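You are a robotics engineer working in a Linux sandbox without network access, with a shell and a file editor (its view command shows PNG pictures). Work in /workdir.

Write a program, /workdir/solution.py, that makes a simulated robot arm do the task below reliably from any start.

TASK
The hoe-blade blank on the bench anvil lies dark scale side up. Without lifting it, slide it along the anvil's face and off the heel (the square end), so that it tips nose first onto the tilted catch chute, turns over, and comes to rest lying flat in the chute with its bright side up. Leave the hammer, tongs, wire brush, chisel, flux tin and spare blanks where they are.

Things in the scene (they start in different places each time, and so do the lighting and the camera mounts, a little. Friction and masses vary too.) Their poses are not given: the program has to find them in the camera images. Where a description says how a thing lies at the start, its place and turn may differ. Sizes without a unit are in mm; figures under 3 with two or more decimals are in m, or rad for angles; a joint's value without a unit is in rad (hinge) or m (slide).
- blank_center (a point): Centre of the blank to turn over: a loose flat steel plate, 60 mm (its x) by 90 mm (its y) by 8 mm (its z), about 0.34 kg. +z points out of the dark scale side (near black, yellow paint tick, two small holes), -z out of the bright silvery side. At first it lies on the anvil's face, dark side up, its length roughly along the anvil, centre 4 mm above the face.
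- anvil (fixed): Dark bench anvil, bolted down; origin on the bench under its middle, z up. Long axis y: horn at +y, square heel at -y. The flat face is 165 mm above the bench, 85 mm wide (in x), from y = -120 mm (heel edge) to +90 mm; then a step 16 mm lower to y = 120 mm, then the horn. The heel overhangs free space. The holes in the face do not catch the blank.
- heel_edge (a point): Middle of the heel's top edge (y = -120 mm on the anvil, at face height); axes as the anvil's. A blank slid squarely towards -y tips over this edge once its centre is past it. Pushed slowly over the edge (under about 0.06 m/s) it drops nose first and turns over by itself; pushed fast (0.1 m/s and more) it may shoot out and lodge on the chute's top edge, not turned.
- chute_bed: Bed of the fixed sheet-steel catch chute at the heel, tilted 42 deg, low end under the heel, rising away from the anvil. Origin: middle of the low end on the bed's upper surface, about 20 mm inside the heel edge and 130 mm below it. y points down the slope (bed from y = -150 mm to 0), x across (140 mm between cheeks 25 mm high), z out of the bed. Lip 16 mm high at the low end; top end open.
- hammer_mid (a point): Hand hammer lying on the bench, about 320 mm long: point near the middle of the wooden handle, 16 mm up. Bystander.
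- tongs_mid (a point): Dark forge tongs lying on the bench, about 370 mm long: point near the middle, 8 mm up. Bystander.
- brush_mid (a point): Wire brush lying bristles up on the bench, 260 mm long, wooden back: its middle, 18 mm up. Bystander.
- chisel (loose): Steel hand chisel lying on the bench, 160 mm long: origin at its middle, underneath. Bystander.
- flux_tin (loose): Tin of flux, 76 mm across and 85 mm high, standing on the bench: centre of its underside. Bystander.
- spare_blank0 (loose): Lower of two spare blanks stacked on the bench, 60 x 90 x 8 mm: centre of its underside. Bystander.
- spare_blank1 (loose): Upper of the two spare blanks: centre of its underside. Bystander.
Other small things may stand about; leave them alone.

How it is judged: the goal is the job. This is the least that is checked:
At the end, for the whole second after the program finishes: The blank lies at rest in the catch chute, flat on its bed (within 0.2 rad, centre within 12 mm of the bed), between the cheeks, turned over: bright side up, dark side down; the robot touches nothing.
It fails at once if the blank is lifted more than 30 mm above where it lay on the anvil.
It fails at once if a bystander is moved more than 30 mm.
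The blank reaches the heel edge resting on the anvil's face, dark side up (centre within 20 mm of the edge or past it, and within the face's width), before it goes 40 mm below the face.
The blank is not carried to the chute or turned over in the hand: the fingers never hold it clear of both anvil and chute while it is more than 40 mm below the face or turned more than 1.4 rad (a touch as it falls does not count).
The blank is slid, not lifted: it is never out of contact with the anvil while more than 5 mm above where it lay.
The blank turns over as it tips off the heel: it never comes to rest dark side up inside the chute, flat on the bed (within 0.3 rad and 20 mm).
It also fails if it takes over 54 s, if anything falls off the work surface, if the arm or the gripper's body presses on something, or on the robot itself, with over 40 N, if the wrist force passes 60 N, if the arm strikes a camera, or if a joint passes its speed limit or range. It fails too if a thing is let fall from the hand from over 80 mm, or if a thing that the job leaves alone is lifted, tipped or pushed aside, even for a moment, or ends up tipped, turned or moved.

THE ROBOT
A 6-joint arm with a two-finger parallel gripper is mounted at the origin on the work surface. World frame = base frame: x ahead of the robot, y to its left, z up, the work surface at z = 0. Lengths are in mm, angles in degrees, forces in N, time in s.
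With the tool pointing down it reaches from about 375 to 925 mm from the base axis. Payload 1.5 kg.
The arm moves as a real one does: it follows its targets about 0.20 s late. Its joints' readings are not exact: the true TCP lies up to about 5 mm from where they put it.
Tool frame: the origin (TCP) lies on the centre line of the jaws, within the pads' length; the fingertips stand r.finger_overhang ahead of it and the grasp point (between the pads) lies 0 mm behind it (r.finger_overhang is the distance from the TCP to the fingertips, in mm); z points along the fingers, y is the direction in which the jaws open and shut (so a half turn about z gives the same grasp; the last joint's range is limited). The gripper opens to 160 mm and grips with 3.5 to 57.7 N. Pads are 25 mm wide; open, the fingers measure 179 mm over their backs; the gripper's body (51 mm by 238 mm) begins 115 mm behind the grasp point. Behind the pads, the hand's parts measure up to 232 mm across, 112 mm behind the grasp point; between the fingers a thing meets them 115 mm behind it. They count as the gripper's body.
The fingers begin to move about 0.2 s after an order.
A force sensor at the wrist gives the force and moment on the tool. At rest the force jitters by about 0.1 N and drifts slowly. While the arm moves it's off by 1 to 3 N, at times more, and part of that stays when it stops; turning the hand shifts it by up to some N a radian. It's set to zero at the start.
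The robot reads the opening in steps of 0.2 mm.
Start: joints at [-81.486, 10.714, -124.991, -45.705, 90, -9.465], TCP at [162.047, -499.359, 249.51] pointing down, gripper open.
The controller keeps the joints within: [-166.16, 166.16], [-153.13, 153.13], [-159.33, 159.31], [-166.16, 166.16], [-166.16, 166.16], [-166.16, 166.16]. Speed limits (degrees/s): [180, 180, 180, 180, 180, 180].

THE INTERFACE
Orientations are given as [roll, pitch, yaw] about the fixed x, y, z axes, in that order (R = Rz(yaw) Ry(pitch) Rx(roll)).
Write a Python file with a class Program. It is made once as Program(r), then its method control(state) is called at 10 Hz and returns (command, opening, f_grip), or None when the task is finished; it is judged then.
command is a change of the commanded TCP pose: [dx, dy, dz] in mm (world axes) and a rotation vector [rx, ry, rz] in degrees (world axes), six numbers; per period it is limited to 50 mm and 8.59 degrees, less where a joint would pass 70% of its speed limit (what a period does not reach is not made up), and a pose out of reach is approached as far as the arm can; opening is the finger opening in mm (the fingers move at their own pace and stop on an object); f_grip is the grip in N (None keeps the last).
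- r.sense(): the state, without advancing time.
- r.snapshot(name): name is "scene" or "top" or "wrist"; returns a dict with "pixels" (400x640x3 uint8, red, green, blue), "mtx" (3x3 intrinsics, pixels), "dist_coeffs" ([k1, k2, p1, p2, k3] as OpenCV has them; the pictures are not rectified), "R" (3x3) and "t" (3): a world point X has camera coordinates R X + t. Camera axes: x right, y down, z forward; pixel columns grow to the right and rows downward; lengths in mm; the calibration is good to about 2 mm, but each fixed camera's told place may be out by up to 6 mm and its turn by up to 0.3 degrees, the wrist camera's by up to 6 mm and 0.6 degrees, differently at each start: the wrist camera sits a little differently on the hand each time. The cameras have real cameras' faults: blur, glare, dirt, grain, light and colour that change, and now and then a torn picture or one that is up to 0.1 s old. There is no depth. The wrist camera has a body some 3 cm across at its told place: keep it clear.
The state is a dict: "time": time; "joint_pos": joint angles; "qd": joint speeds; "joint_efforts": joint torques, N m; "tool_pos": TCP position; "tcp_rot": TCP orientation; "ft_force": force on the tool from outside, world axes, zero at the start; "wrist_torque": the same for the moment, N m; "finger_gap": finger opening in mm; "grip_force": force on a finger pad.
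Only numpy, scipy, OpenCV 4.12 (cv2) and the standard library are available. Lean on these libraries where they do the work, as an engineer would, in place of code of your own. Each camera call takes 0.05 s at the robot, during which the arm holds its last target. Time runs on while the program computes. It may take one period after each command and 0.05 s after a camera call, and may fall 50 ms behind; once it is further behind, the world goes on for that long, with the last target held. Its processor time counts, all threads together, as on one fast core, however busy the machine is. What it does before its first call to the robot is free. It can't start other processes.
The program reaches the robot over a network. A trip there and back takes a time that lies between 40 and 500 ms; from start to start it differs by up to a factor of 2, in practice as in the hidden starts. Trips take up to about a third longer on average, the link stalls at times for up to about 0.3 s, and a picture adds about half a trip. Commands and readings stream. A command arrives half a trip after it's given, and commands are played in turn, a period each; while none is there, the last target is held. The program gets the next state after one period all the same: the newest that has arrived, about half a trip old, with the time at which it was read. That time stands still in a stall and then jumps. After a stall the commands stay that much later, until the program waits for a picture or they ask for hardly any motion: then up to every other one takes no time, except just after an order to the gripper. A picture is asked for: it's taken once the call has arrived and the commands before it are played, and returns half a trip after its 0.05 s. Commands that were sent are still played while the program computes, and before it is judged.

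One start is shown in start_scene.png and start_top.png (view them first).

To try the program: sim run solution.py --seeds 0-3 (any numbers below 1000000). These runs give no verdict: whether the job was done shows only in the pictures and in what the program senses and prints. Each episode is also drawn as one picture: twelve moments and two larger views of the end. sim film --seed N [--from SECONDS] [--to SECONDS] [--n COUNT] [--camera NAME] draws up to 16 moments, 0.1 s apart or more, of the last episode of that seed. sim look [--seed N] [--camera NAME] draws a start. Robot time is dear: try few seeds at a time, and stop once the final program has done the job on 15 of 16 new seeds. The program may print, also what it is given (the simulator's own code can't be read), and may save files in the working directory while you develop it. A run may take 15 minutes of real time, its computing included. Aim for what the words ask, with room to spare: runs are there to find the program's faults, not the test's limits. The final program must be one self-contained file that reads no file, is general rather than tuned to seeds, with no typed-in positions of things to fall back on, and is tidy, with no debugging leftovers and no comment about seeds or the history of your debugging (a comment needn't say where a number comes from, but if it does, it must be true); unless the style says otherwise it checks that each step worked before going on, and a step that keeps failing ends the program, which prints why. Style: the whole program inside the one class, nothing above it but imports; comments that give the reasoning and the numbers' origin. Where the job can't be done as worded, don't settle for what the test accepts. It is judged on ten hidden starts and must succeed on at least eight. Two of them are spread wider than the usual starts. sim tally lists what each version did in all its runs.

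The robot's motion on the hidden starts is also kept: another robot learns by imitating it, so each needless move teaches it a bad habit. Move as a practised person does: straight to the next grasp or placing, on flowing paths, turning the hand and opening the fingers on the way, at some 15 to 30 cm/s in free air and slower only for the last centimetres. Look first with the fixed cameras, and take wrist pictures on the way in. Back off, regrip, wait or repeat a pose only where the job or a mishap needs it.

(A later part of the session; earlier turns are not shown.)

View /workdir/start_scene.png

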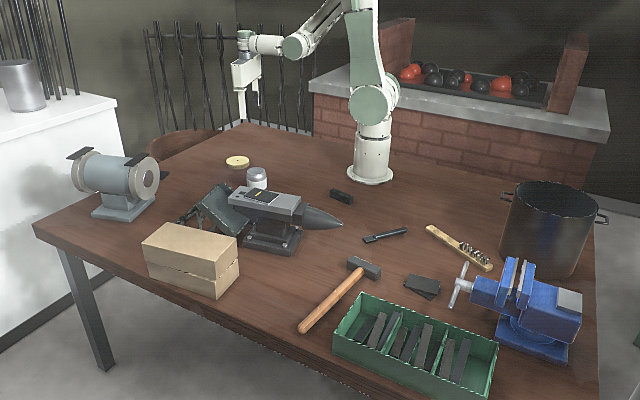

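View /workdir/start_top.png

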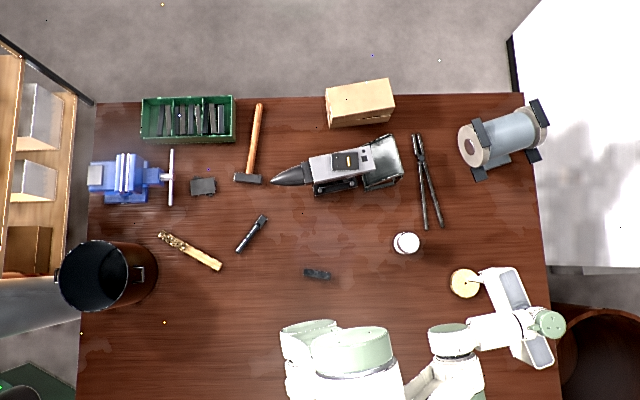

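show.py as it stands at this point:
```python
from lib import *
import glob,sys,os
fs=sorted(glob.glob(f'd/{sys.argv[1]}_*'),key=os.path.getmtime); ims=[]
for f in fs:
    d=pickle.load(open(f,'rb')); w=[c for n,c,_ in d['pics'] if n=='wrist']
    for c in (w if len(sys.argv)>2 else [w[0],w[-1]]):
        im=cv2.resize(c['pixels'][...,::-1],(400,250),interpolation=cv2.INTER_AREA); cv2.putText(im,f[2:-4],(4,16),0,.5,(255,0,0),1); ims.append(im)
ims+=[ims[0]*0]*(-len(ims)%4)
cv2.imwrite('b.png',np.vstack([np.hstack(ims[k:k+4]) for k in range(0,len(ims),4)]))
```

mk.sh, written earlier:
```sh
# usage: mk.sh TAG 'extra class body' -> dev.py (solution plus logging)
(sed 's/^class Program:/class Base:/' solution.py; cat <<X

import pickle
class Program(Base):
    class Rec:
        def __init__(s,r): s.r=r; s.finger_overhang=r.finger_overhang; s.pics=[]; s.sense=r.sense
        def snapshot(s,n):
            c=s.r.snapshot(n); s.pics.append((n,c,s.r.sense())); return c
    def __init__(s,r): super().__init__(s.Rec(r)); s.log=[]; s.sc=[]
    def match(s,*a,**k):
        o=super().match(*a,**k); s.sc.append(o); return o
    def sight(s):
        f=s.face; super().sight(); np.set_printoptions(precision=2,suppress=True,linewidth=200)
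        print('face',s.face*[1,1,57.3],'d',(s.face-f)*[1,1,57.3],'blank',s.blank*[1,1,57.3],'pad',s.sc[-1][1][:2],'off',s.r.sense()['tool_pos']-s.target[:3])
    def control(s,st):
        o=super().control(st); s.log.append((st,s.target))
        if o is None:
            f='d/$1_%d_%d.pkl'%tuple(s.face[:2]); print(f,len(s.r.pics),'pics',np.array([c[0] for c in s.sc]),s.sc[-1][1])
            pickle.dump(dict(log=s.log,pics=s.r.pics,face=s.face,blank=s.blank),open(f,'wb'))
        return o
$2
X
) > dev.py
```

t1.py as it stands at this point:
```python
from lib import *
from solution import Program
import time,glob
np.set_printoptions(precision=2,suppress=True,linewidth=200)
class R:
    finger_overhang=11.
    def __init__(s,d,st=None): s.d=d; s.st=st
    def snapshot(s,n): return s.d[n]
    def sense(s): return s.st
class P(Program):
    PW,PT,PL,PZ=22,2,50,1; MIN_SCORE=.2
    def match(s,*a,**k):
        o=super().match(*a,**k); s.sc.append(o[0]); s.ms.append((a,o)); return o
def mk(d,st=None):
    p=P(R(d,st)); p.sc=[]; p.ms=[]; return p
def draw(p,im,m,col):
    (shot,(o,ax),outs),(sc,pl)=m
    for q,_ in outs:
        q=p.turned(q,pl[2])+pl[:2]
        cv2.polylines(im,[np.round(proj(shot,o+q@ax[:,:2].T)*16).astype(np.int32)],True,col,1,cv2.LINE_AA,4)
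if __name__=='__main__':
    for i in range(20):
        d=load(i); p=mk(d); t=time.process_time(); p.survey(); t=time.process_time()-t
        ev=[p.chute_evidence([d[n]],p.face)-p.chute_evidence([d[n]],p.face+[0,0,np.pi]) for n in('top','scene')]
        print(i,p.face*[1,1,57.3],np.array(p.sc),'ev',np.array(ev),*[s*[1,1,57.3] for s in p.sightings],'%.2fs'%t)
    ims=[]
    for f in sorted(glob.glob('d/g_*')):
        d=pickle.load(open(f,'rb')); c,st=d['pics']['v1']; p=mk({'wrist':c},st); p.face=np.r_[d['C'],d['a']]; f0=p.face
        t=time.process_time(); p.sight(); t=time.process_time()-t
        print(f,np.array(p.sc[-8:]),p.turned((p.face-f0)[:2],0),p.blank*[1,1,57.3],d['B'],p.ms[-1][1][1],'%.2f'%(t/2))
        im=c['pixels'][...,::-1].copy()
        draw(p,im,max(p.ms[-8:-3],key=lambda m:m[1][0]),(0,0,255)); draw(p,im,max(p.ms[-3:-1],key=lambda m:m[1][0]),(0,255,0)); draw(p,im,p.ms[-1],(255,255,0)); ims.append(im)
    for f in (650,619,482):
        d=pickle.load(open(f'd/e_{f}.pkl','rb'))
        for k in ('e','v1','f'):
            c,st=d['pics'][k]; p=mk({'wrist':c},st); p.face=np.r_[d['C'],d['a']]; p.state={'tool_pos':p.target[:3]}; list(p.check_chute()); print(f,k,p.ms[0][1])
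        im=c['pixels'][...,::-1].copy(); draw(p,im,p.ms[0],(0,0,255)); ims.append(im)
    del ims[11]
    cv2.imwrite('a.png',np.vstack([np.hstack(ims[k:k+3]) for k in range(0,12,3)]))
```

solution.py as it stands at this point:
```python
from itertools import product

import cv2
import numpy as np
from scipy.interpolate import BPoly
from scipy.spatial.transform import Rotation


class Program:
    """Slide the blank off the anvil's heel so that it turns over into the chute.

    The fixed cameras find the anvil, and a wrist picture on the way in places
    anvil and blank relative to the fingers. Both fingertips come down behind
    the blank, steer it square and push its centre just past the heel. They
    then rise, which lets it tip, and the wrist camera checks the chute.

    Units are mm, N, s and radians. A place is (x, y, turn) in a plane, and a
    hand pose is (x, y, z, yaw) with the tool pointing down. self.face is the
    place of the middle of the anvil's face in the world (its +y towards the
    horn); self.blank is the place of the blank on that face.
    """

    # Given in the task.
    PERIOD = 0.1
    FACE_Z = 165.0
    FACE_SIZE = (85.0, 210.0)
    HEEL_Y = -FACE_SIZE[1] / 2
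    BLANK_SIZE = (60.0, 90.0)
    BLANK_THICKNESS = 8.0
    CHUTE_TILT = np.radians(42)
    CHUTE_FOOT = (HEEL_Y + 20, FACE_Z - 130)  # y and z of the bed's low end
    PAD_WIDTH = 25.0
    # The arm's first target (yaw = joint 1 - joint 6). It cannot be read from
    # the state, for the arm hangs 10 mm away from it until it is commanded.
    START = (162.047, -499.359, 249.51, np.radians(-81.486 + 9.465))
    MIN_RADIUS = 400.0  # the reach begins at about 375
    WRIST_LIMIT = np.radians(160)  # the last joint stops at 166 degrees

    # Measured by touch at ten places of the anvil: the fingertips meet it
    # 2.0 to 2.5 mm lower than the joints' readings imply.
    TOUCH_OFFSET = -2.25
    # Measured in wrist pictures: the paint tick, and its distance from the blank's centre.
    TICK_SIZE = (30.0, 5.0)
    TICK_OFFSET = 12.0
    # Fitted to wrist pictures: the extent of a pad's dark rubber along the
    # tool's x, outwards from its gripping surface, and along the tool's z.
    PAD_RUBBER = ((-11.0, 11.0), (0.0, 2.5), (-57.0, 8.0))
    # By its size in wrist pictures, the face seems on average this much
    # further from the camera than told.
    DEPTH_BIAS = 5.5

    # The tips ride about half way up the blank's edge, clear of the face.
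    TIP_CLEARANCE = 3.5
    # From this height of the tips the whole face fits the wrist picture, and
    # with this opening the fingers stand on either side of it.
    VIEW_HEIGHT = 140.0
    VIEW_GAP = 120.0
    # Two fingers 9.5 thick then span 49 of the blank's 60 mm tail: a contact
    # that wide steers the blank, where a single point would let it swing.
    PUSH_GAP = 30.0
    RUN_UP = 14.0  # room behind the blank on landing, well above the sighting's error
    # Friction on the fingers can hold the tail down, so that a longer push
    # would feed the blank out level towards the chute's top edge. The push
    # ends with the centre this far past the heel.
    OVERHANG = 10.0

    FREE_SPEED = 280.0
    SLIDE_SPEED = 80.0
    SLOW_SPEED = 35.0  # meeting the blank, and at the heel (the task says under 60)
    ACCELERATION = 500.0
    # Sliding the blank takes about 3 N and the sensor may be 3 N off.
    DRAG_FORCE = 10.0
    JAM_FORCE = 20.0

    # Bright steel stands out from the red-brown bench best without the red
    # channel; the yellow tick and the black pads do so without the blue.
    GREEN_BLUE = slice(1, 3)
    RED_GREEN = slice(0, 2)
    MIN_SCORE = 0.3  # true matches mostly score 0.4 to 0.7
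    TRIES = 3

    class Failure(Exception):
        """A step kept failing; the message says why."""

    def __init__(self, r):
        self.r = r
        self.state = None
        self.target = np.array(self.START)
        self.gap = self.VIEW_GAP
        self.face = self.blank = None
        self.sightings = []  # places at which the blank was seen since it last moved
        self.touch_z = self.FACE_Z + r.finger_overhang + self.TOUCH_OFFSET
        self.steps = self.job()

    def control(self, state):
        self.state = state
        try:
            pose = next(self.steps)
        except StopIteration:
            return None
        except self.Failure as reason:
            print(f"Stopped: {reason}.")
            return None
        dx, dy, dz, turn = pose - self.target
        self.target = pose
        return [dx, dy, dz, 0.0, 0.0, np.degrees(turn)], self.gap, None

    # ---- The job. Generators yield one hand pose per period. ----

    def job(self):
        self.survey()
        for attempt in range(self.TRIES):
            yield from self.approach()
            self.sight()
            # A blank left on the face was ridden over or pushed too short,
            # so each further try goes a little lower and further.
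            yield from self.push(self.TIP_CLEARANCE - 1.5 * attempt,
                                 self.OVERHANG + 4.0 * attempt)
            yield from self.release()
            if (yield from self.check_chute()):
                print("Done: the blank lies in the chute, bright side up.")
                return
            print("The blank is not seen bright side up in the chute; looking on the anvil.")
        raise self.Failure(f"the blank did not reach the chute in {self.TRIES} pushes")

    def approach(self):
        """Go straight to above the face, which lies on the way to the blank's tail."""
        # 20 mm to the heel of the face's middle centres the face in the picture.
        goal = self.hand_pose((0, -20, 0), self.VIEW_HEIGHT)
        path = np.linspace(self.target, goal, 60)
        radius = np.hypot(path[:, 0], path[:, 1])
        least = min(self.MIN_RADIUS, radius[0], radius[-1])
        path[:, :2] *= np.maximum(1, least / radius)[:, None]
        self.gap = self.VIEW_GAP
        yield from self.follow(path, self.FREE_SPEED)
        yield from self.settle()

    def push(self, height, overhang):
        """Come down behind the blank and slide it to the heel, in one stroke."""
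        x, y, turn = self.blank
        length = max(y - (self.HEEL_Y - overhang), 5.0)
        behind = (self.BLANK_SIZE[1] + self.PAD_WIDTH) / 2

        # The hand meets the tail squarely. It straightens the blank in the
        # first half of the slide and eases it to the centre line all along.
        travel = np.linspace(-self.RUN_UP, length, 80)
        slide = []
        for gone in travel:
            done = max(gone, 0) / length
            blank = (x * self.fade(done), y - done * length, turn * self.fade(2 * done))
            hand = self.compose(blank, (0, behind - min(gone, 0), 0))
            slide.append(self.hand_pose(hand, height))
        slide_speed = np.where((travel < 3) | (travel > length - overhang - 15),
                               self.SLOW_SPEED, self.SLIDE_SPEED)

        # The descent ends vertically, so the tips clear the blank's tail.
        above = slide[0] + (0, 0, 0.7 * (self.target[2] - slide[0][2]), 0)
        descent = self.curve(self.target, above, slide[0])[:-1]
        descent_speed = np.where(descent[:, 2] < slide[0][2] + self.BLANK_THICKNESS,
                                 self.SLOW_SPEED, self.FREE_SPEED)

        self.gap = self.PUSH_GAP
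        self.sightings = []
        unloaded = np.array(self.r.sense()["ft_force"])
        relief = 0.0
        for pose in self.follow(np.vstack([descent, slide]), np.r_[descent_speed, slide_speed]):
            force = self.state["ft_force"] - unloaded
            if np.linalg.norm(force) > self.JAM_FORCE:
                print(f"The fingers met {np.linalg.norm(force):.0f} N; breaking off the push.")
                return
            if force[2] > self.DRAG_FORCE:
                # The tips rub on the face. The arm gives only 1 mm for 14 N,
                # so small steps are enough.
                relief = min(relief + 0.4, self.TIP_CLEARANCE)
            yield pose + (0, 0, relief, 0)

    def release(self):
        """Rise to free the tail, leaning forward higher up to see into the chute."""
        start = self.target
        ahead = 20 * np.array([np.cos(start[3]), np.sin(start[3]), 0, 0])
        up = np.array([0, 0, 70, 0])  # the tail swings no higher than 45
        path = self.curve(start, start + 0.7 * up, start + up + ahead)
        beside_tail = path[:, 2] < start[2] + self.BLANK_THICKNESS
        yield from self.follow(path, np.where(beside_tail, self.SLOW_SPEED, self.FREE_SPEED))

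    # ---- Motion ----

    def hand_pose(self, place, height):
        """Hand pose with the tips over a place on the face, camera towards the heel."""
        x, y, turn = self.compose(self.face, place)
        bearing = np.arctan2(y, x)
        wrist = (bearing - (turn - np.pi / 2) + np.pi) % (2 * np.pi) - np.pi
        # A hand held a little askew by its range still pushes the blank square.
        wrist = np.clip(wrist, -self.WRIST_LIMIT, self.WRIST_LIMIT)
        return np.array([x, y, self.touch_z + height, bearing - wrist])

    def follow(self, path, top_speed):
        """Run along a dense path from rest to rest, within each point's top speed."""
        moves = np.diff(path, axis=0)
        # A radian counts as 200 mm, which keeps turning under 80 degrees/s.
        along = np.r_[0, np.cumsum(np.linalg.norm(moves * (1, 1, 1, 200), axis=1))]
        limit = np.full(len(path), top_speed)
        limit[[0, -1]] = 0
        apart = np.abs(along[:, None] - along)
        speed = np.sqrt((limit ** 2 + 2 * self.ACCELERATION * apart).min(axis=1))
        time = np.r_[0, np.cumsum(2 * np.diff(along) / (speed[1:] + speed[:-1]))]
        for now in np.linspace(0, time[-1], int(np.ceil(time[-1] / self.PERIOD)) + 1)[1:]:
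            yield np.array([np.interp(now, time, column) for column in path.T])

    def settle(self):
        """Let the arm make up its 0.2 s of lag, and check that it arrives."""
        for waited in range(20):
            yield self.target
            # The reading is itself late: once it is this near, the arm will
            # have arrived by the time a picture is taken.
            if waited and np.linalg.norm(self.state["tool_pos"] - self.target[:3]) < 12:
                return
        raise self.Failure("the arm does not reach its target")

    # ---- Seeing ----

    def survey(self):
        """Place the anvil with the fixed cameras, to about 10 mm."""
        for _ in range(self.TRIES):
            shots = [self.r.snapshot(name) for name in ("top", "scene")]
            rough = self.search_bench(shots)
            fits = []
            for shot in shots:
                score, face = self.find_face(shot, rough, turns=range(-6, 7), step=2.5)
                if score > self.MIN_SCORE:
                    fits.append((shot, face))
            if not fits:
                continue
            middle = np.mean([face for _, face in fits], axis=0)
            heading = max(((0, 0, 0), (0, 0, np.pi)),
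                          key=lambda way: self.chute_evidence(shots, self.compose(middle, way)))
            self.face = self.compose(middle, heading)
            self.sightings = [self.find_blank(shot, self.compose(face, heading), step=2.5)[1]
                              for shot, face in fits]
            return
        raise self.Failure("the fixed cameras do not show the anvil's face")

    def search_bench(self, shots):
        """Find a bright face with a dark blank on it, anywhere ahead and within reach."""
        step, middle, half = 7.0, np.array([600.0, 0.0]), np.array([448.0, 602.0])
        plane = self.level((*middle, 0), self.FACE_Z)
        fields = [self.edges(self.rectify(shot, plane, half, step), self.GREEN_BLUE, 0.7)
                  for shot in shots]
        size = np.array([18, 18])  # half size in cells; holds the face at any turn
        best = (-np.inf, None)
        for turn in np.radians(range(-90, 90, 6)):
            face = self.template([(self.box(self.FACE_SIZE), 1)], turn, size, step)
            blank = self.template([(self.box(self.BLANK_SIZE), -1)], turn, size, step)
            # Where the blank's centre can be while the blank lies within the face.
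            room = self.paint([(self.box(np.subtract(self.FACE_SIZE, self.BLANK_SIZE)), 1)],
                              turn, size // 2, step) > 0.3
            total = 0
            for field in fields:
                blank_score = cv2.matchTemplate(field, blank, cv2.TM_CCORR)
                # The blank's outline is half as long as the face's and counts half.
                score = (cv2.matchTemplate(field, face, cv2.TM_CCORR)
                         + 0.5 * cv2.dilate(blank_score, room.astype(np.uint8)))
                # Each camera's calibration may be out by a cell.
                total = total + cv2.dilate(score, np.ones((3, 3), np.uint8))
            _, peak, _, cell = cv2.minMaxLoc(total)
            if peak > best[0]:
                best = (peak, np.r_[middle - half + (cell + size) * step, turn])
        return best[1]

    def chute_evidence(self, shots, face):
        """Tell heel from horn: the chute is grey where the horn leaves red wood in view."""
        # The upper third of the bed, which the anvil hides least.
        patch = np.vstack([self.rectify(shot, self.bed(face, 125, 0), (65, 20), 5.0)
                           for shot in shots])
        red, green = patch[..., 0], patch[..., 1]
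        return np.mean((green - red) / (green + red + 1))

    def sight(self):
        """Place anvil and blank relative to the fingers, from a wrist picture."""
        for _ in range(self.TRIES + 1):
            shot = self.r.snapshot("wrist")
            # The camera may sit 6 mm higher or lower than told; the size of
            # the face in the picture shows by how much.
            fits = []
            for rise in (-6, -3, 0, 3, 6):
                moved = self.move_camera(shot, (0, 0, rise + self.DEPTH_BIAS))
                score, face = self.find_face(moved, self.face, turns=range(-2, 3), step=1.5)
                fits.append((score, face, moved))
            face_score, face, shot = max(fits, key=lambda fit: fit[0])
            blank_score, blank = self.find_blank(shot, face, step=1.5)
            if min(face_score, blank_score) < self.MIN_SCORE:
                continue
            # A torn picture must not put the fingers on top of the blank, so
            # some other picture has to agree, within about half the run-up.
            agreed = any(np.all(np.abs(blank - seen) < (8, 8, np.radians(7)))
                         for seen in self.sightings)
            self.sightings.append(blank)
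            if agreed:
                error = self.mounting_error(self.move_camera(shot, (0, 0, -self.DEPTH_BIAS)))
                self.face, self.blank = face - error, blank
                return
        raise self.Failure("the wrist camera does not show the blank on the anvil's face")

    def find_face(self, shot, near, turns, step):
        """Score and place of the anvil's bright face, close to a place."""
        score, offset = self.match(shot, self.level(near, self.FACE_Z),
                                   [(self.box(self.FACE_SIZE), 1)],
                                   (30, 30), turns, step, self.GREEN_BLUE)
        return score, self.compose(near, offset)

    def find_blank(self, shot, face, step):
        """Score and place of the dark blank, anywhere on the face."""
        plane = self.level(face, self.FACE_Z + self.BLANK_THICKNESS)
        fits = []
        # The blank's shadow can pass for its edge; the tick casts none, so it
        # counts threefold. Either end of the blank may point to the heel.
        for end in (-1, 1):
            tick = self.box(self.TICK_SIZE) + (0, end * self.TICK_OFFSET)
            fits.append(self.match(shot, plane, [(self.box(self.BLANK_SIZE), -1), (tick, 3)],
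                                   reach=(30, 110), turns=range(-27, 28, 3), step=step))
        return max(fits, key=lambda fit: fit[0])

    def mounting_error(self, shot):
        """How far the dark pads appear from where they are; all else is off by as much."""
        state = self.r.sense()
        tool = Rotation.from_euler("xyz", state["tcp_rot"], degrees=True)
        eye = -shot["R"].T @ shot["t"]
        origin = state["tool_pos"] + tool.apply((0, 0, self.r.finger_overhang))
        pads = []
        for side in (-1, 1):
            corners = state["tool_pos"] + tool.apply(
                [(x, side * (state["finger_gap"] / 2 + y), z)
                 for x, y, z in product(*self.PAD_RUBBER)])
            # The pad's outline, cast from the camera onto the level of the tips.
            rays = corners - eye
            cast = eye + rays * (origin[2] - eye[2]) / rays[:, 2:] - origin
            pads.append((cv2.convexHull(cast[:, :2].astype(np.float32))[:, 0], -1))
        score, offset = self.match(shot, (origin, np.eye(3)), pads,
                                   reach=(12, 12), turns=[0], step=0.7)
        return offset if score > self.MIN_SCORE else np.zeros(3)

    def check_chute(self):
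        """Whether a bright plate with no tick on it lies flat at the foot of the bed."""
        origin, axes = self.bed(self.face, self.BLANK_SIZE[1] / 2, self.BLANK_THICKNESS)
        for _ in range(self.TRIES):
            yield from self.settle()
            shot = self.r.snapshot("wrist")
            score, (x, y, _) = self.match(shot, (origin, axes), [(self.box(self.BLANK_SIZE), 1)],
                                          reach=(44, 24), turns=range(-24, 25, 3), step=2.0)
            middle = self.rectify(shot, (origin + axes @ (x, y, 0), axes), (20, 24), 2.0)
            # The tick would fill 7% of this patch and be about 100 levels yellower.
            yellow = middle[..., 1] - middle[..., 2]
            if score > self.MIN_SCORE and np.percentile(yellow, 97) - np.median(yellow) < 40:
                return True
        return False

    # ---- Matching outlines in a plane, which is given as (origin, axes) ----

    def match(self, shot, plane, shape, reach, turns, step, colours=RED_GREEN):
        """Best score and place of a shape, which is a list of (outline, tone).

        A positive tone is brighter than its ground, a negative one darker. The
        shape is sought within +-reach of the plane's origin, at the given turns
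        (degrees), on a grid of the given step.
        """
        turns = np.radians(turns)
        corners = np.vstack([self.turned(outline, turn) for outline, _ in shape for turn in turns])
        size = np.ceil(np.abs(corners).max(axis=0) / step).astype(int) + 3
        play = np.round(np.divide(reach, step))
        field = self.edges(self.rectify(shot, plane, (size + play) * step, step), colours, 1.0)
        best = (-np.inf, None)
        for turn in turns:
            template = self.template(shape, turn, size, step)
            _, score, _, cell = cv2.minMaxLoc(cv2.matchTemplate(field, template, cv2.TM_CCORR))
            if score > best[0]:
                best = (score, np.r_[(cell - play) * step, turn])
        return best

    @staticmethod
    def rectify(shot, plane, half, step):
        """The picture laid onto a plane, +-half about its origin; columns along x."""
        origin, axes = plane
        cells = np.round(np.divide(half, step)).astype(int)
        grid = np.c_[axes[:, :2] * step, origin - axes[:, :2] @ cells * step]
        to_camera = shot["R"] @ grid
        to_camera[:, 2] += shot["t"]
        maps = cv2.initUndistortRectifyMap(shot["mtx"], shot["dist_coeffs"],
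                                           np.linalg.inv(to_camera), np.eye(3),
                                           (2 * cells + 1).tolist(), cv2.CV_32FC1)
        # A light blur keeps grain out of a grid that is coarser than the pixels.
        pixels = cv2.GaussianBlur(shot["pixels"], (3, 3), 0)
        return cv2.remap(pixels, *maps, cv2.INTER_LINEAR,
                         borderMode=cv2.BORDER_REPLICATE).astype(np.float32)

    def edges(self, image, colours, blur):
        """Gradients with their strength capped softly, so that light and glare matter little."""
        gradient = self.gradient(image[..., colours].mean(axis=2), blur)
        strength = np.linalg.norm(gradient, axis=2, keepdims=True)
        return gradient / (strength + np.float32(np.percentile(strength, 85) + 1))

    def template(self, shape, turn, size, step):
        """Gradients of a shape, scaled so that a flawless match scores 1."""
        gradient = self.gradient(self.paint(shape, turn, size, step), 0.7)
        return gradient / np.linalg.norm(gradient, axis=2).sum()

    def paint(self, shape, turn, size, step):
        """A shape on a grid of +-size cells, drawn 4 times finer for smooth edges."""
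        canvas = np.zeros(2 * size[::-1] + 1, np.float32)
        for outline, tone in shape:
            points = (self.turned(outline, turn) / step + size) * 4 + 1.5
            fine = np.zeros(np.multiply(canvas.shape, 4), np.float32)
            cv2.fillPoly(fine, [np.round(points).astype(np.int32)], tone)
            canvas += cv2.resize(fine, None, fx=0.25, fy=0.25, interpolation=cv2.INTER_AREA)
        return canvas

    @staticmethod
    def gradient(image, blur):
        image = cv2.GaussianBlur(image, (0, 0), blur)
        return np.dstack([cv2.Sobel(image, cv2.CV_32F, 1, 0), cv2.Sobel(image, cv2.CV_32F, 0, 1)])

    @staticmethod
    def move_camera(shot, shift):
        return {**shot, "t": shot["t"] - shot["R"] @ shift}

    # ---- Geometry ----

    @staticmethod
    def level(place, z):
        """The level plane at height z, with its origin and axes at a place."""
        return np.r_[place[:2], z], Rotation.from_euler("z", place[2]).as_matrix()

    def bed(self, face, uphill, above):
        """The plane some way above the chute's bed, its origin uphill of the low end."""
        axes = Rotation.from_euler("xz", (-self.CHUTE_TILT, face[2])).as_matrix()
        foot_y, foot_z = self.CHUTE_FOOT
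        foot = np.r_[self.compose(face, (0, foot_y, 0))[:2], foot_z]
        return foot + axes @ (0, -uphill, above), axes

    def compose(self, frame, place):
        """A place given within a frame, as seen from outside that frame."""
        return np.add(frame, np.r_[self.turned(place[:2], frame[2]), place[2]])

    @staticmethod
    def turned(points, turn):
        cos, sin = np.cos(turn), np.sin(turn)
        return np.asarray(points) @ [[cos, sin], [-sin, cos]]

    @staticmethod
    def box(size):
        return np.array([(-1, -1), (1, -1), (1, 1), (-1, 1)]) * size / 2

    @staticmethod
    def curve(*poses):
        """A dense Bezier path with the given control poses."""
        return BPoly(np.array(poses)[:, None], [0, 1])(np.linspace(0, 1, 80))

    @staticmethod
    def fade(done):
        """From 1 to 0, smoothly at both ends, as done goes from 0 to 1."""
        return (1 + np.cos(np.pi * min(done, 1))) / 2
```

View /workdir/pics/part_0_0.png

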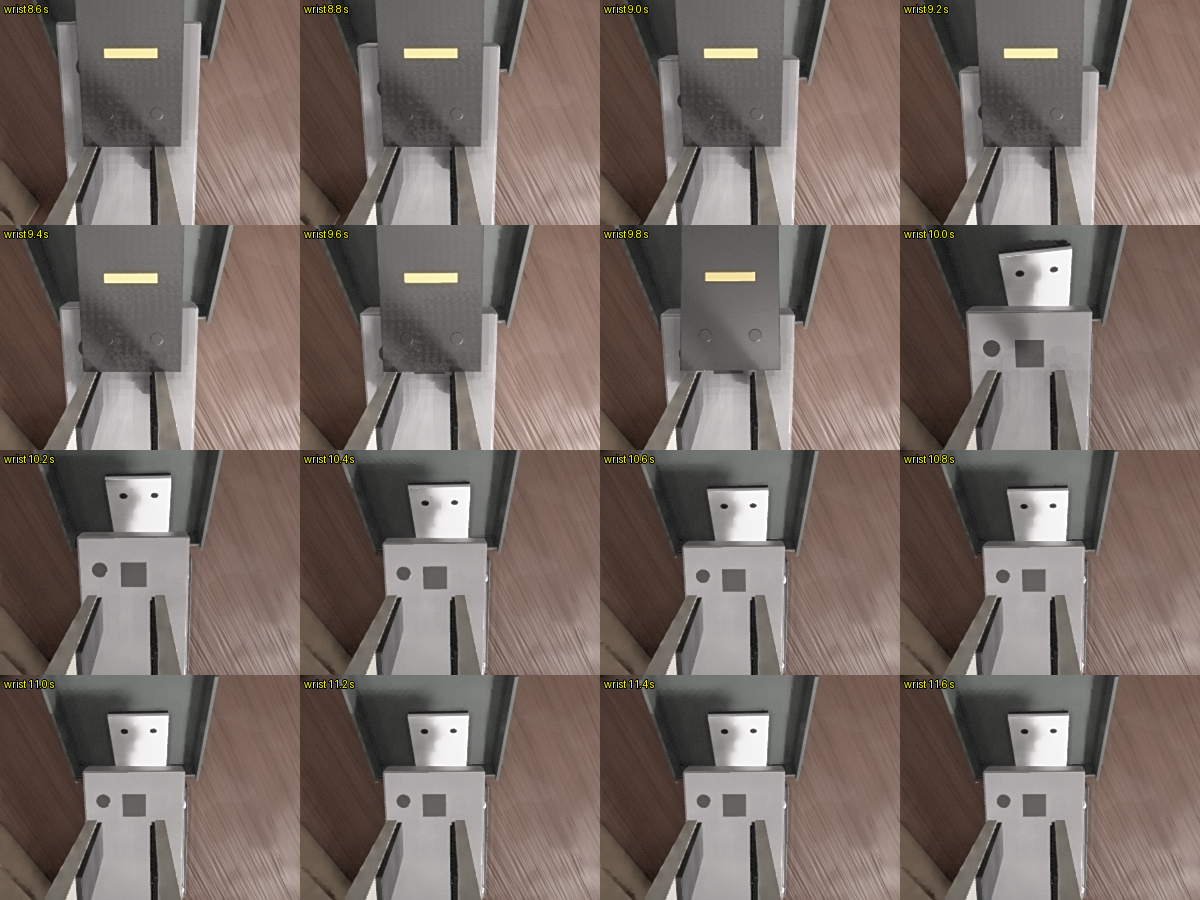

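```bash
cd /workdir; python3 - <<'E'
import pickle,numpy as np,glob
for f in ['d/a_652_-115.pkl','d/g_445_171.pkl','d/g_486_176.pkl']:
  L=pickle.load(open(f,'rb'))['log']
  for st,_ in (L[0],L[-1]):
    p=st['tool_pos']; q=st['joint_pos']; print(q.round(1),st['tcp_rot'][2].round(1),(np.hypot(*p[:2])*np.sin(np.arctan2(p[1],p[0])-np.radians(q[0]))).round(1))
s=open('solution.py').read()
def rep(a,b):
    global s
    assert s.count(a)==1,(s.count(a),a); s=s.replace(a,b)
a=s.index("        fits = []\n        # The blank's shadow"); b=s.index("    def mounting_error")
s=s[:a]+'''        # Either end of the blank may point to the heel.
        ticks = [np.array([0, end * self.TICK_OFFSET, 0]) for end in (-1, 1)]
        fits = []
        for tick in ticks:
            # The blank's shadow can pass for its edge. The tick casts none,
            # so its 70 mm of outline are made to outweigh the blank's 300.
            shape = [(self.box(self.BLANK_SIZE), -1), (self.box(self.TICK_SIZE) + tick[:2], 5)]
            score, place = self.match(shot, plane, shape, (30, 110), range(-27, 28, 3), step)
            fits.append((score, self.compose(place, tick)))
        score, mark = max(fits, key=lambda fit: fit[0])

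        # The plate runs on for 57 mm on one side of the tick and ends after 33
        # on the other: a strip from 22 to 50 mm is even only on the long side.
        def unevenness(tick):
            strip = self.compose(self.compose(face, mark), -36 * np.sign(tick))
            patch = self.rectify(shot, self.level(strip, top), (20, 14), 2.0)
            return patch.mean(axis=(1, 2)).std()

        return score, self.compose(mark, -min(ticks, key=unevenness))

'''+s[b:]
rep('''        plane = self.level(face, self.FACE_Z + self.BLANK_THICKNESS)
''','''        top = self.FACE_Z + self.BLANK_THICKNESS
        plane = self.level(face, top)
''')
rep('''                moved = self.move_camera(shot, (0, 0, rise + self.DEPTH_BIAS))
                score, face = self.find_face(moved, self.face, turns=range(-2, 3), step=1.5)
                fits.append((score, face, moved))
            face_score, face, shot = max(fits, key=lambda fit: fit[0])
            blank_score, blank = self.find_blank(shot, face, step=1.5)
''','''                moved = self.move_camera(shot, (0, 0, rise + self.DEPTH_BIAS))
                score, face = self.find_face(moved, self.face, turns=range(-2, 3), step=1.5)
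                fits.append((score, face, rise, moved))
            face_score, face, rise, moved = max(fits, key=lambda fit: fit[0])
            blank_score, blank = self.find_blank(moved, face, step=1.5)
''')
rep('''(0, 0, -self.DEPTH_BIAS)))
                self.face, self.blank = face - error, blank
''','''(0, 0, rise)))
                self.face, self.blank = face - error, blank
                self.camera_shift = np.r_[-error[:2], rise + self.DEPTH_BIAS]
''')
rep('''            shot = self.r.snapshot("wrist")
            score, (x''','''            shot = self.move_camera(self.r.snapshot("wrist"), self.camera_shift)
            score, (x''')
rep('''        self.sightings = []  # places''','''        self.camera_shift = None  # correction to the wrist camera's told place
        self.sightings = []  # places''')
rep('''        ahead = 20 * np''','''        # From this far ahead the heel no longer hides the foot of the bed.
        ahead = 55 * np''')
rep('''        bearing = np.arctan2(y, x)
        wrist = (bearing - (turn''','''        base = np.arctan2(y, x) - np.arcsin(self.ARM_OFFSET / np.hypot(x, y))
        wrist = (base - (turn''')
rep("bearing - wrist","base - wrist")
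rep('''    # Measured by touch''','''    # From the joints' readings: the TCP lies this far beside the first joint's heading.
    ARM_OFFSET = 87.0
    # Measured by touch''')
open('solution.py','w').write(s)
s=open('t1.py').read(); rep("(o,ax),outs)","(o,ax),outs,*_)"); rep("p.state={","p.camera_shift=np.array([0,0,5.]); p.state={")
rep("class P(Program):","""class P(Program):
    @staticmethod
    def rectify(shot,plane,half,step):
        o=Program.rectify(shot,plane,half,step)
        if tuple(half)==(20,14): print('%.0f'%o.mean(axis=(1,2)).std(),end='|')
        return o""")
open('t1.py','w').write(s)
E
python3 t1.py
```

```text
[ -81.5   11.  -125.4  -45.4   90.    -9.5] -72.0 86.3
[ -23.9   25.  -105.6  -40.8   89.9   94.1] -118.0 86.0
[ -81.5   11.  -125.5  -45.4   90.    -9.5] -72.0 86.3
[  10.3   16.1 -136.9  -63.1   90.    87.6] -77.3 86.3
[ -81.5   11.  -125.5  -45.4   90.    -9.5] -72.0 86.3
[  13.8   21.8 -126.5  -58.4   90.   128.8] -115.0 86.3
1|60|2|38|0 [ 649.96 -112.34  -28.  ] [0.55 0.46 0.45 0.37 0.47 0.3 ] ev [0.14 0.05] [  2.5  40.  -12. ] [  0.   37.5 -12. ] 0.43s
2|17|3|29|1 [620.49  15.14  26.  ] [0.5  0.34 0.41 0.31 0.52 0.37] ev [0.09 0.05] [ -2.5 -17.5   0. ] [ -2.5 -17.5   0. ] 0.41s
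1|54|1|15|2 [481.63 -29.65 -23.  ] [0.57 0.45 0.51 0.38 0.46 0.3 ] ev [0.16 0.06] [-2.5 22.5 -9. ] [ 0. 20. -9.] 0.43s
3|28|3|30|3 [ 499.84 -138.23    4.5 ] [0.53 0.44 0.48 0.41 0.51 0.39] ev [0.14 0.06] [  2.5 -15.    0. ] [  7.5 -15.    0. ] 0.43s
71|4|45|3|4 [ 645.43 -106.53  -23.5 ] [0.55 0.4  0.36 0.51 0.36 0.5 ] ev [0.16 0.05] [ 0. 40.  0.] [ 2.5 37.5 -3. ] 0.40s
3|34|3|44|5 [583.    62.82 -12.5 ] [0.51 0.41 0.31 0.2  0.46 0.31] ev [0.08 0.04] [-10.  45.  -6.] [-7.5 42.5 -6. ] 0.39s
6|35|6|26|6 [491.27  35.2   -7.  ] [0.53 0.46 0.42 0.33 0.45 0.34] ev [0.14 0.03] [  7.5 -12.5   9. ] [  7.5 -15.    9. ] 0.46s
3|59|4|39|7 [457.76  96.45 -15.5 ] [0.55 0.45 0.44 0.34 0.49 0.3 ] ev [0.14 0.03] [ 7.5 10.  -6. ] [ 7.5  7.5 -6. ] 0.41s
3|55|5|45|8 [525.02  47.91  16.5 ] [0.55 0.46 0.44 0.31 0.44 0.3 ] ev [0.16 0.06] [-5.  12.5 -3. ] [-5. 10. -6.] 0.45s
8|24|2|30|9 [647.97  -1.12  15.  ] [0.47 0.45 0.38 0.29 0.47 0.36] ev [0.06 0.07] [ -5. -10.   3.] [ -2.5 -10.    3. ] 0.39s
4|59|4|46|10 [529.87 -99.24  -3.5 ] [0.56 0.46 0.51 0.37 0.46 0.28] ev [0.15 0.06] [ 0. 20.  0.] [ 5.  17.5  0. ] 0.38s
4|7|3|45|11 [543.37 -38.46 -27.5 ] [0.32 0.49 0.43 0.28 0.48 0.31] ev [0.02 0.06] [ 5. 20.  3.] [10.  17.5  0. ] 0.37s
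2|65|2|29|12 [445.48 170.45  13.  ] [0.54 0.36 0.48 0.33 0.53 0.4 ] ev [0.16 0.06] [ 2.5 -2.5 12. ] [ 7.5 -2.5 12. ] 0.38s
3|54|2|45|13 [575.04  57.3  -14.5 ] [0.51 0.53 0.46 0.34 0.52 0.35] ev [0.11 0.04] [ 7.5 42.5  9. ] [10.  42.5  6. ] 0.39s
4|52|3|52|14 [544.06  14.91  21.5 ] [0.54 0.4  0.45 0.29 0.52 0.34] ev [0.11 0.05] [  0.   17.5 -12. ] [  2.5  15.  -12. ] 0.43s
2|56|1|38|15 [528.33  25.19  -8.5 ] [0.55 0.5  0.44 0.33 0.53 0.36] ev [0.15 0.06] [ 2.5 35.  -3. ] [10.  32.5 -6. ] 0.38s
3|57|2|31|16 [667.25 -37.22  -9.  ] [0.55 0.42 0.39 0.28 0.55 0.37] ev [0.13 0.04] [-7.5 32.5  3. ] [-10.  30.   6.] 0.41s
3|22|2|27|17 [ 511.42 -100.94   -7.5 ] [0.56 0.47 0.44 0.34 0.41 0.24] ev [0.15 0.05] [  5. -20.   3.] [ 10. -25.   0.] 0.37s
4|21|4|26|18 [500.86  -6.49 -24.  ] [0.52 0.51 0.41 0.32 0.49 0.37] ev [0.04 0.05] [  0.  -12.5   6. ] [  2.5 -12.5   9. ] 0.38s
2|54|2|52|19 [486.22 177.16 -25.  ] [0.57 0.4  0.46 0.34 0.47 0.29] ev [0.11 0.05] [-2.5 40.   0. ] [ 0.  37.5  0. ] 0.44s
7|44|7|44|d/g_445_171.pkl [0.64 0.65 0.62 0.59 0.52 0.58 0.48 0.45] [-4.2  -5.84] [ 6.  -1.5 12. ] [ 6.75 -2.25  0.17] [ 0.  -2.8  0. ] 0.17
9|29|9|29|d/g_482_-29.pkl [0.6  0.63 0.65 0.65 0.61 0.58 0.49 0.59] [-9.25 -7.49] [-1.5 22.5 -9. ] [-1.5  21.75 -0.14] [0.  4.9 0. ] 0.18
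8|44|8|44|d/g_486_176.pkl [0.53 0.58 0.61 0.61 0.6  0.53 0.48 0.46] [-1.32 -5.28] [-3.  40.5  0. ] [-1.5  39.75 -0.03] [ 3.5 -0.7  0. ] 0.18
8|15|8|15|d/g_501_-6.pkl [0.64 0.65 0.64 0.61 0.55 0.6  0.56 0.53] [ -7.07 -10.59] [ -1.5 -12.    6. ] [  1.5 -13.5   0.1] [-0.7  4.2  0. ] 0.17
4|37|4|37|d/g_543_-39.pkl [0.44 0.49 0.53 0.55 0.55 0.57 0.49 0.6 ] [0.78 0.41] [ 9. 21.  0.] [ 8.25 19.5   0.  ] [-0.7  6.3  0. ] 0.17
3|43|3|43|d/g_583_62.pkl [0.5  0.54 0.58 0.61 0.6  0.44 0.38 0.62] [2.41 3.76] [-9. 45. -6.] [-7.5  44.25 -0.09] [-4.2 -4.9  0. ] 0.16
3|27|3|27|d/g_619_16.pkl [0.66 0.68 0.68 0.65 0.61 0.57 0.5  0.34] [-3.48 -8.91] [  0. -18.   0.] [ -0.75 -18.75  -0.02] [2.1 4.9 0. ] 0.17
6|32|6|32|d/g_648_-2.pkl [0.61 0.64 0.65 0.63 0.59 0.57 0.49 0.51] [-7.25 -7.94] [-4.5 -9.   3. ] [-3.75 -9.75  0.09] [-4.2 -1.4  0. ] 0.18
2|28|2|28|d/g_650_-112.pkl [0.59 0.61 0.61 0.58 0.53 0.49 0.42 0.56] [ 2.72 -2.94] [  3.   40.5 -12. ] [ 3.   40.5  -0.23] [0.  4.9 0. ] 0.19
12|37|12|37|d/g_667_-37.pkl [0.64 0.66 0.66 0.64 0.6  0.44 0.43 0.53] [-7.08 -6.28] [-7.5 33.   0. ] [-7.5  30.75  0.07] [0.7 4.2 0. ] 0.17
650 e (0.47867459058761597, array([14.  ,  2.  ,  0.05]))
650 v1 (0.3155467212200165, array([-22.,   6.,   0.]))
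650 f (0.4318158030509949, array([14.  ,  2.  ,  0.05]))
619 e (0.22195395827293396, array([ 22.  , -16.  ,  -0.16]))
619 v1 (0.18230615556240082, array([26.  , -2.  , -0.05]))
619 f (0.671933650970459, array([-4., -8.,  0.]))
482 e (0.26233410835266113, array([-40.  ,  24.  ,   0.05]))
482 v1 (0.21869215369224548, array([-36. ,  22. ,  -0.1]))
482 f (0.54963219165802, array([ -2.  , -12.  ,  -0.05]))
```

```bash
cd /workdir; python3 - <<'E'
s=open('solution.py').read()
def rep(a,b):
    global s
    assert s.count(a)==1,(s.count(a),a); s=s.replace(a,b)
rep("return patch.mean(axis=(1, 2)).std()","return detrend(patch.mean(axis=(1, 2))).std()  # a steady slope is only glare")
rep("from scipy.spatial","from scipy.signal import detrend\nfrom scipy.spatial")
rep("ARM_OFFSET = 87.0","ARM_OFFSET = 86.3")
open('solution.py','w').write(s)
s=open('t1.py').read(); rep("'%.0f'%o.mean(axis=(1,2)).std()","'%.1f'%__import__('scipy.signal').signal.detrend(o.mean(axis=(1,2))).std()"); open('t1.py','w').write(s)
E
python3 t1.py | cut -c1-34 | head -30 | paste - - -
# deliberate faults: short push, long push, tips too low, tips too high
bash mk.sh b '    def push(s,h,o): return super().push(h,-6 if o==10 else o)'; sim run dev.py --seeds 17 | grep -v drawn
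bash mk.sh b '    OVERHANG=20'; sim run dev.py --seeds 12 | grep -v drawn
bash mk.sh b '    TOUCH_OFFSET=-6.75'; sim run dev.py --seeds 19 | grep -v drawn
bash mk.sh b '    TOUCH_OFFSET=2.75'; sim run dev.py --seeds 18 | grep -v drawn
python3 show.py b all
```

View /workdir/b.png

```text
1.2|12.6|1.4|12.1|0 [ 649.96 -112.	2.0|5.7|1.2|11.4|1 [620.49  15.14 	1.1|12.9|0.8|4.6|2 [481.63 -29.65 
2.5|11.3|3.1|8.3|3 [ 499.84 -138.2	31.1|4.2|13.1|2.1|4 [ 645.43 -106.	3.1|13.6|2.8|14.1|5 [583.    62.82
6.0|12.1|5.6|13.3|6 [491.27  35.2 	2.7|14.1|3.8|12.6|7 [457.76  96.45	2.8|26.0|4.7|14.8|8 [525.02  47.91
4.9|17.0|2.4|18.2|9 [647.97  -1.12	2.1|18.2|2.9|15.1|10 [529.87 -99.2	1.0|2.8|2.6|11.3|11 [543.37 -38.46
1.7|28.8|1.3|16.9|12 [445.48 170.4	1.7|17.6|2.4|17.9|13 [575.04  57.3	2.6|18.4|2.8|21.7|14 [544.06  14.9
1.8|17.1|0.9|14.1|15 [528.33  25.1	2.9|17.3|1.3|12.1|16 [667.25 -37.2	2.2|10.8|2.5|2.3|17 [ 511.42 -100.
2.5|15.2|2.2|3.1|18 [500.86  -6.49	1.4|22.1|1.7|17.8|19 [486.22 177.1	1.8|18.2|1.8|18.2|d/g_445_171.pkl 
1.2|17.5|1.2|17.5|d/g_482_-29.pkl 	1.9|31.2|1.9|31.2|d/g_486_176.pkl 	1.0|11.1|1.0|11.1|d/g_501_-6.pkl [
1.9|25.9|1.9|25.9|d/g_543_-39.pkl 	1.5|35.3|1.5|35.3|d/g_583_62.pkl [	0.9|12.7|0.9|12.7|d/g_619_16.pkl [
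1.2|18.6|1.2|18.6|d/g_648_-2.pkl [	0.9|17.0|0.9|17.0|d/g_650_-112.pkl	1.1|29.6|1.1|29.6|d/g_667_-37.pkl 
seed 17: ran (10.17 s, 0.51 s of it while the program computed)
  peaks (forces smoothed over 0.04 s; joint_speed as a share of its limit): {'wrist_N': 4.89, 'joint_speed': 0.26}
  printed:
    face [ 508.28 -107.55   -7.5 ] d [-3.14 -6.61  0.  ] blank [  6.  -19.5   0. ] pad [-1.4 -4.9] off [-0.25 -0.23 -0.06]
    Done: the blank lies in the chute, bright side up.
    d/b_508_-107.pkl 4 pics [0.56 0.47 0.44 0.34 0.41 0.24 0.6  0.61 0.61 0.58 0.52 0.57 0.52 0.53 0.31] [12. 18.  0.]
1 run
seed 12: ran (12.11 s, 0.49 s of it while the program computed)
  peaks (forces smoothed over 0.04 s; joint_speed as a share of its limit): {'wrist_N': 4.71, 'joint_speed': 0.25}
  printed:
    face [440.56 164.95  13.  ] d [-4.92 -5.49  0.  ] blank [ 6.  -1.5 12. ] pad [-0.7 -3.5] off [-0.14 -0.33  0.  ]
    Done: the blank lies in the chute, bright side up.
    d/b_440_164.pkl 4 pics [0.54 0.36 0.48 0.33 0.53 0.4  0.63 0.64 0.62 0.58 0.53 0.59 0.47 0.45 0.68] [0. 0. 0.]
1 run
seed 19: ran (11.95 s, 0.5 s of it while the program computed)
  peaks (forces smoothed over 0.04 s; joint_speed as a share of its limit): {'wrist_N': 7.12, 'joint_speed': 0.31}
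  printed:
    face [486.3  173.28 -26.  ] d [ 0.08 -3.88 -1.  ] blank [-1.5 40.5 -3. ] pad [ 2.1 -2.1] off [-0.37 -0.57 -0.07]
    Done: the blank lies in the chute, bright side up.
    d/b_486_173.pkl 4 pics [0.57 0.4  0.46 0.34 0.47 0.29 0.53 0.57 0.6  0.61 0.59 0.52 0.47 0.48 0.56] [-4. -4.  0.]
1 run
seed 18: ran (18.9 s, 0.82 s of it while the program computed)
  peaks (forces smoothed over 0.04 s; joint_speed as a share of its limit): {'wrist_N': 2.35, 'joint_speed': 0.3}
  printed:
    face [495.19 -15.68 -24.  ] d [-5.67 -9.19  0.  ] blank [ -1.5 -12.    6. ] pad [-2.1  2.8] off [-0.44 -0.45 -0.15]
    The blank is not seen bright side up in the chute; looking on the anvil.
    face [493.06 -17.29 -24.  ] d [-2.13 -1.61  0.  ] blank [ -1.5 -12.    6. ] pad [0.  4.2] off [-0.05 -0.05 -0.08]
    Done: the blank lies in the chute, bright side up.
    d/b_493_-17.pkl 9 pics [0.52 0.51 0.41 0.32 0.49 0.37 0.63 0.65 0.65 0.63 0.59 0.59 0.55 0.54 0.29 0.28 0.27 0.63 0.65 0.64 0.63 0.58 0.6  0.56 0.64 0.66 0.65 0.63 0.58 0.6  0.56 0.55 0.57] [ 0. -4.  0.]
1 run
```

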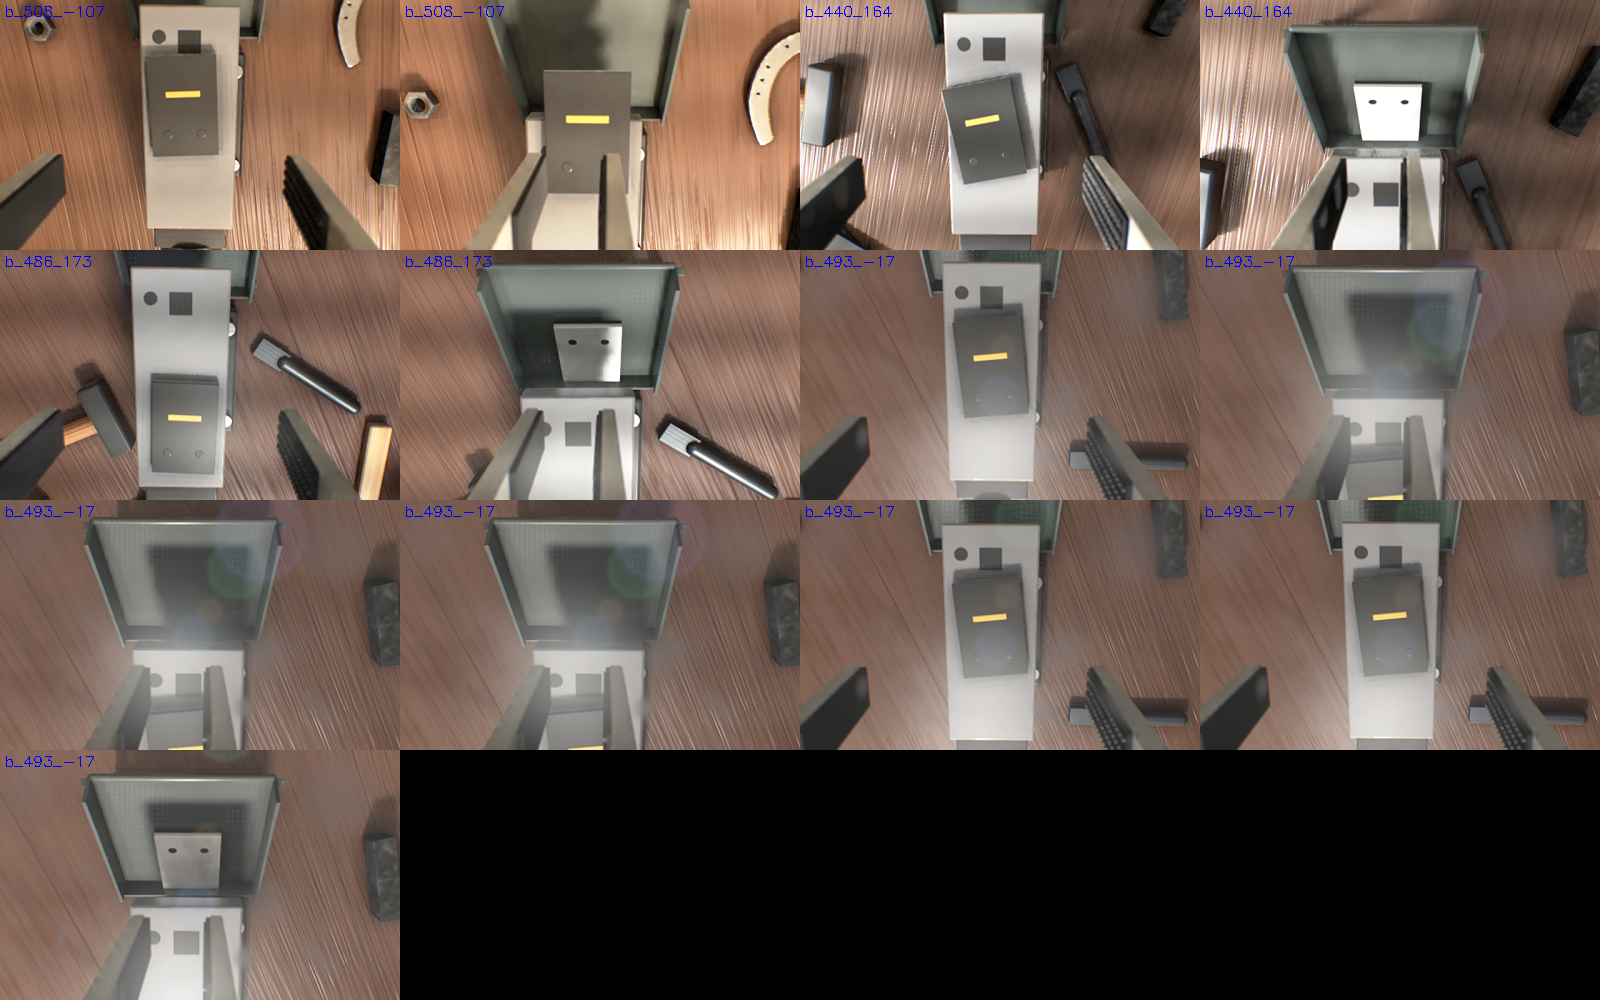

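```bash
cd /workdir; python3 - <<'E'
s=open('solution.py').read()
def rep(a,b):
    global s
    assert s.count(a)==1,(s.count(a),a); s=s.replace(a,b)
a=s.index("    def check_chute"); b=s.index("    # ---- Matching")
s=s[:a]+'''    def check_chute(self):
        """Whether a bright plate lies flat at the foot of the bed, and no tick shows."""
        plane = self.bed(self.face, self.BLANK_SIZE[1] / 2, self.BLANK_THICKNESS)
        for _ in range(self.TRIES):
            yield from self.settle()
            shot = self.move_camera(self.r.snapshot("wrist"), self.camera_shift)
            score, _ = self.match(shot, plane, [(self.box(self.BLANK_SIZE), 1)],
                                  reach=(40, 12), turns=range(-24, 25, 3), step=2.0)
            # The tick would fill 2% of this patch and be about 100 levels yellower.
            patch = self.rectify(shot, plane, (40, 45), 2.0)
            yellow = patch[..., 1] - patch[..., 2]
            if score > self.CHUTE_SCORE and np.percentile(yellow, 99) - np.median(yellow) < 50:
                return True
        return False

'''+s[b:]
rep('''    TRIES = 3
''','''    CHUTE_SCORE = 0.37  # shadows in the empty chute score up to about 0.3
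    TRIES = 3
''')
rep("VIEW_HEIGHT = 140.0","VIEW_HEIGHT = 155.0")
open('solution.py','w').write(s)
E
bash mk.sh c '    def push(s,h,o): return super().push(h,-6 if o==10 else o)'; sim run dev.py --seeds 17 | grep -v drawn
bash mk.sh c '    OVERHANG=3'; sim run dev.py --seeds 9 | grep -v drawn
python3 show.py c all
cat > t4.py <<'E'
# paths for starts well outside the usual spread, without the robot
from t1 import *
rng=np.random.default_rng(0); W=[]
for k in range(300):
    p=mk({},{'ft_force':np.zeros(3)}); p.face=np.array([rng.uniform(400,740),rng.uniform(-220,260),rng.uniform(-.75,.75)]); p.blank=np.array([rng.uniform(-16,16),rng.uniform(-45,60),rng.uniform(-.35,.35)])
    T=[p.target]
    for g in (p.approach(),p.push(3.5,10),p.release()):
        p.state={'tool_pos':p.target[:3],'ft_force':np.zeros(3)}
        for q in g: p.target=q; p.state['tool_pos']=q[:3]; T.append(q)
    T=np.array(T); D=np.diff(T,axis=0); r=np.hypot(*T[:,:2].T); j1=np.arctan2(T[:,1],T[:,0])-np.arcsin(86.3/r); j6=np.degrees(j1-T[:,3])
    W.append([np.linalg.norm(D[:,:3],axis=1).max(),np.degrees(abs(D[:,3]).max()),abs(j6).max(),abs(np.diff(j6)).max(),-r.min(),r.max(),len(T)])
print(np.max(W,0),np.percentile(W,90,axis=0))
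E
python3 t4.py
```

View /workdir/b.png

```text
seed 17: stopped at 13.75 s: the force at the wrist passed 60 N (13.75 s, 0.78 s of it while the program computed)
  peaks (forces smoothed over 0.04 s; joint_speed as a share of its limit): {'wrist_N': 60.13, 'joint_speed': 0.26}
  printed:
    face [ 508.28 -107.55   -7.5 ] d [-3.14 -6.61  0.  ] blank [  6.  -19.5   0. ] pad [-1.4 -4.9] off [-0.26 -0.23 -0.08]
    The blank is not seen bright side up in the chute; looking on the anvil.
    face [ 505.62 -112.08   -7.5 ] d [-2.66 -4.53  0.  ] blank [  -3. -117.    0.] pad [ 0.  -4.2] off [-0.03 -0.01 -0.05]
    The fingers met 48 N; breaking off the push.
1 run
seed 9: ran (10.96 s, 0.57 s of it while the program computed)
  peaks (forces smoothed over 0.04 s; joint_speed as a share of its limit): {'wrist_N': 4.56, 'joint_speed': 0.21}
  printed:
    face [642.48  -9.05  15.  ] d [-5.5  -7.94  0.  ] blank [-4.5 -7.5  3. ] pad [-5.6 -2.8] off [-0.56 -0.5  -0.15]
    Done: the blank lies in the chute, bright side up.
    d/c_642_-9.pkl 4 pics [0.47 0.45 0.38 0.29 0.47 0.36 0.59 0.62 0.63 0.62 0.59 0.55 0.46 0.45 0.59] [-4.   -6.   -0.05]
1 run
[  27.98    3.57  159.57    6.65 -341.31  863.25  103.  ] [  27.82    3.04  130.78    5.66 -399.93  768.08   93.1 ]
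```

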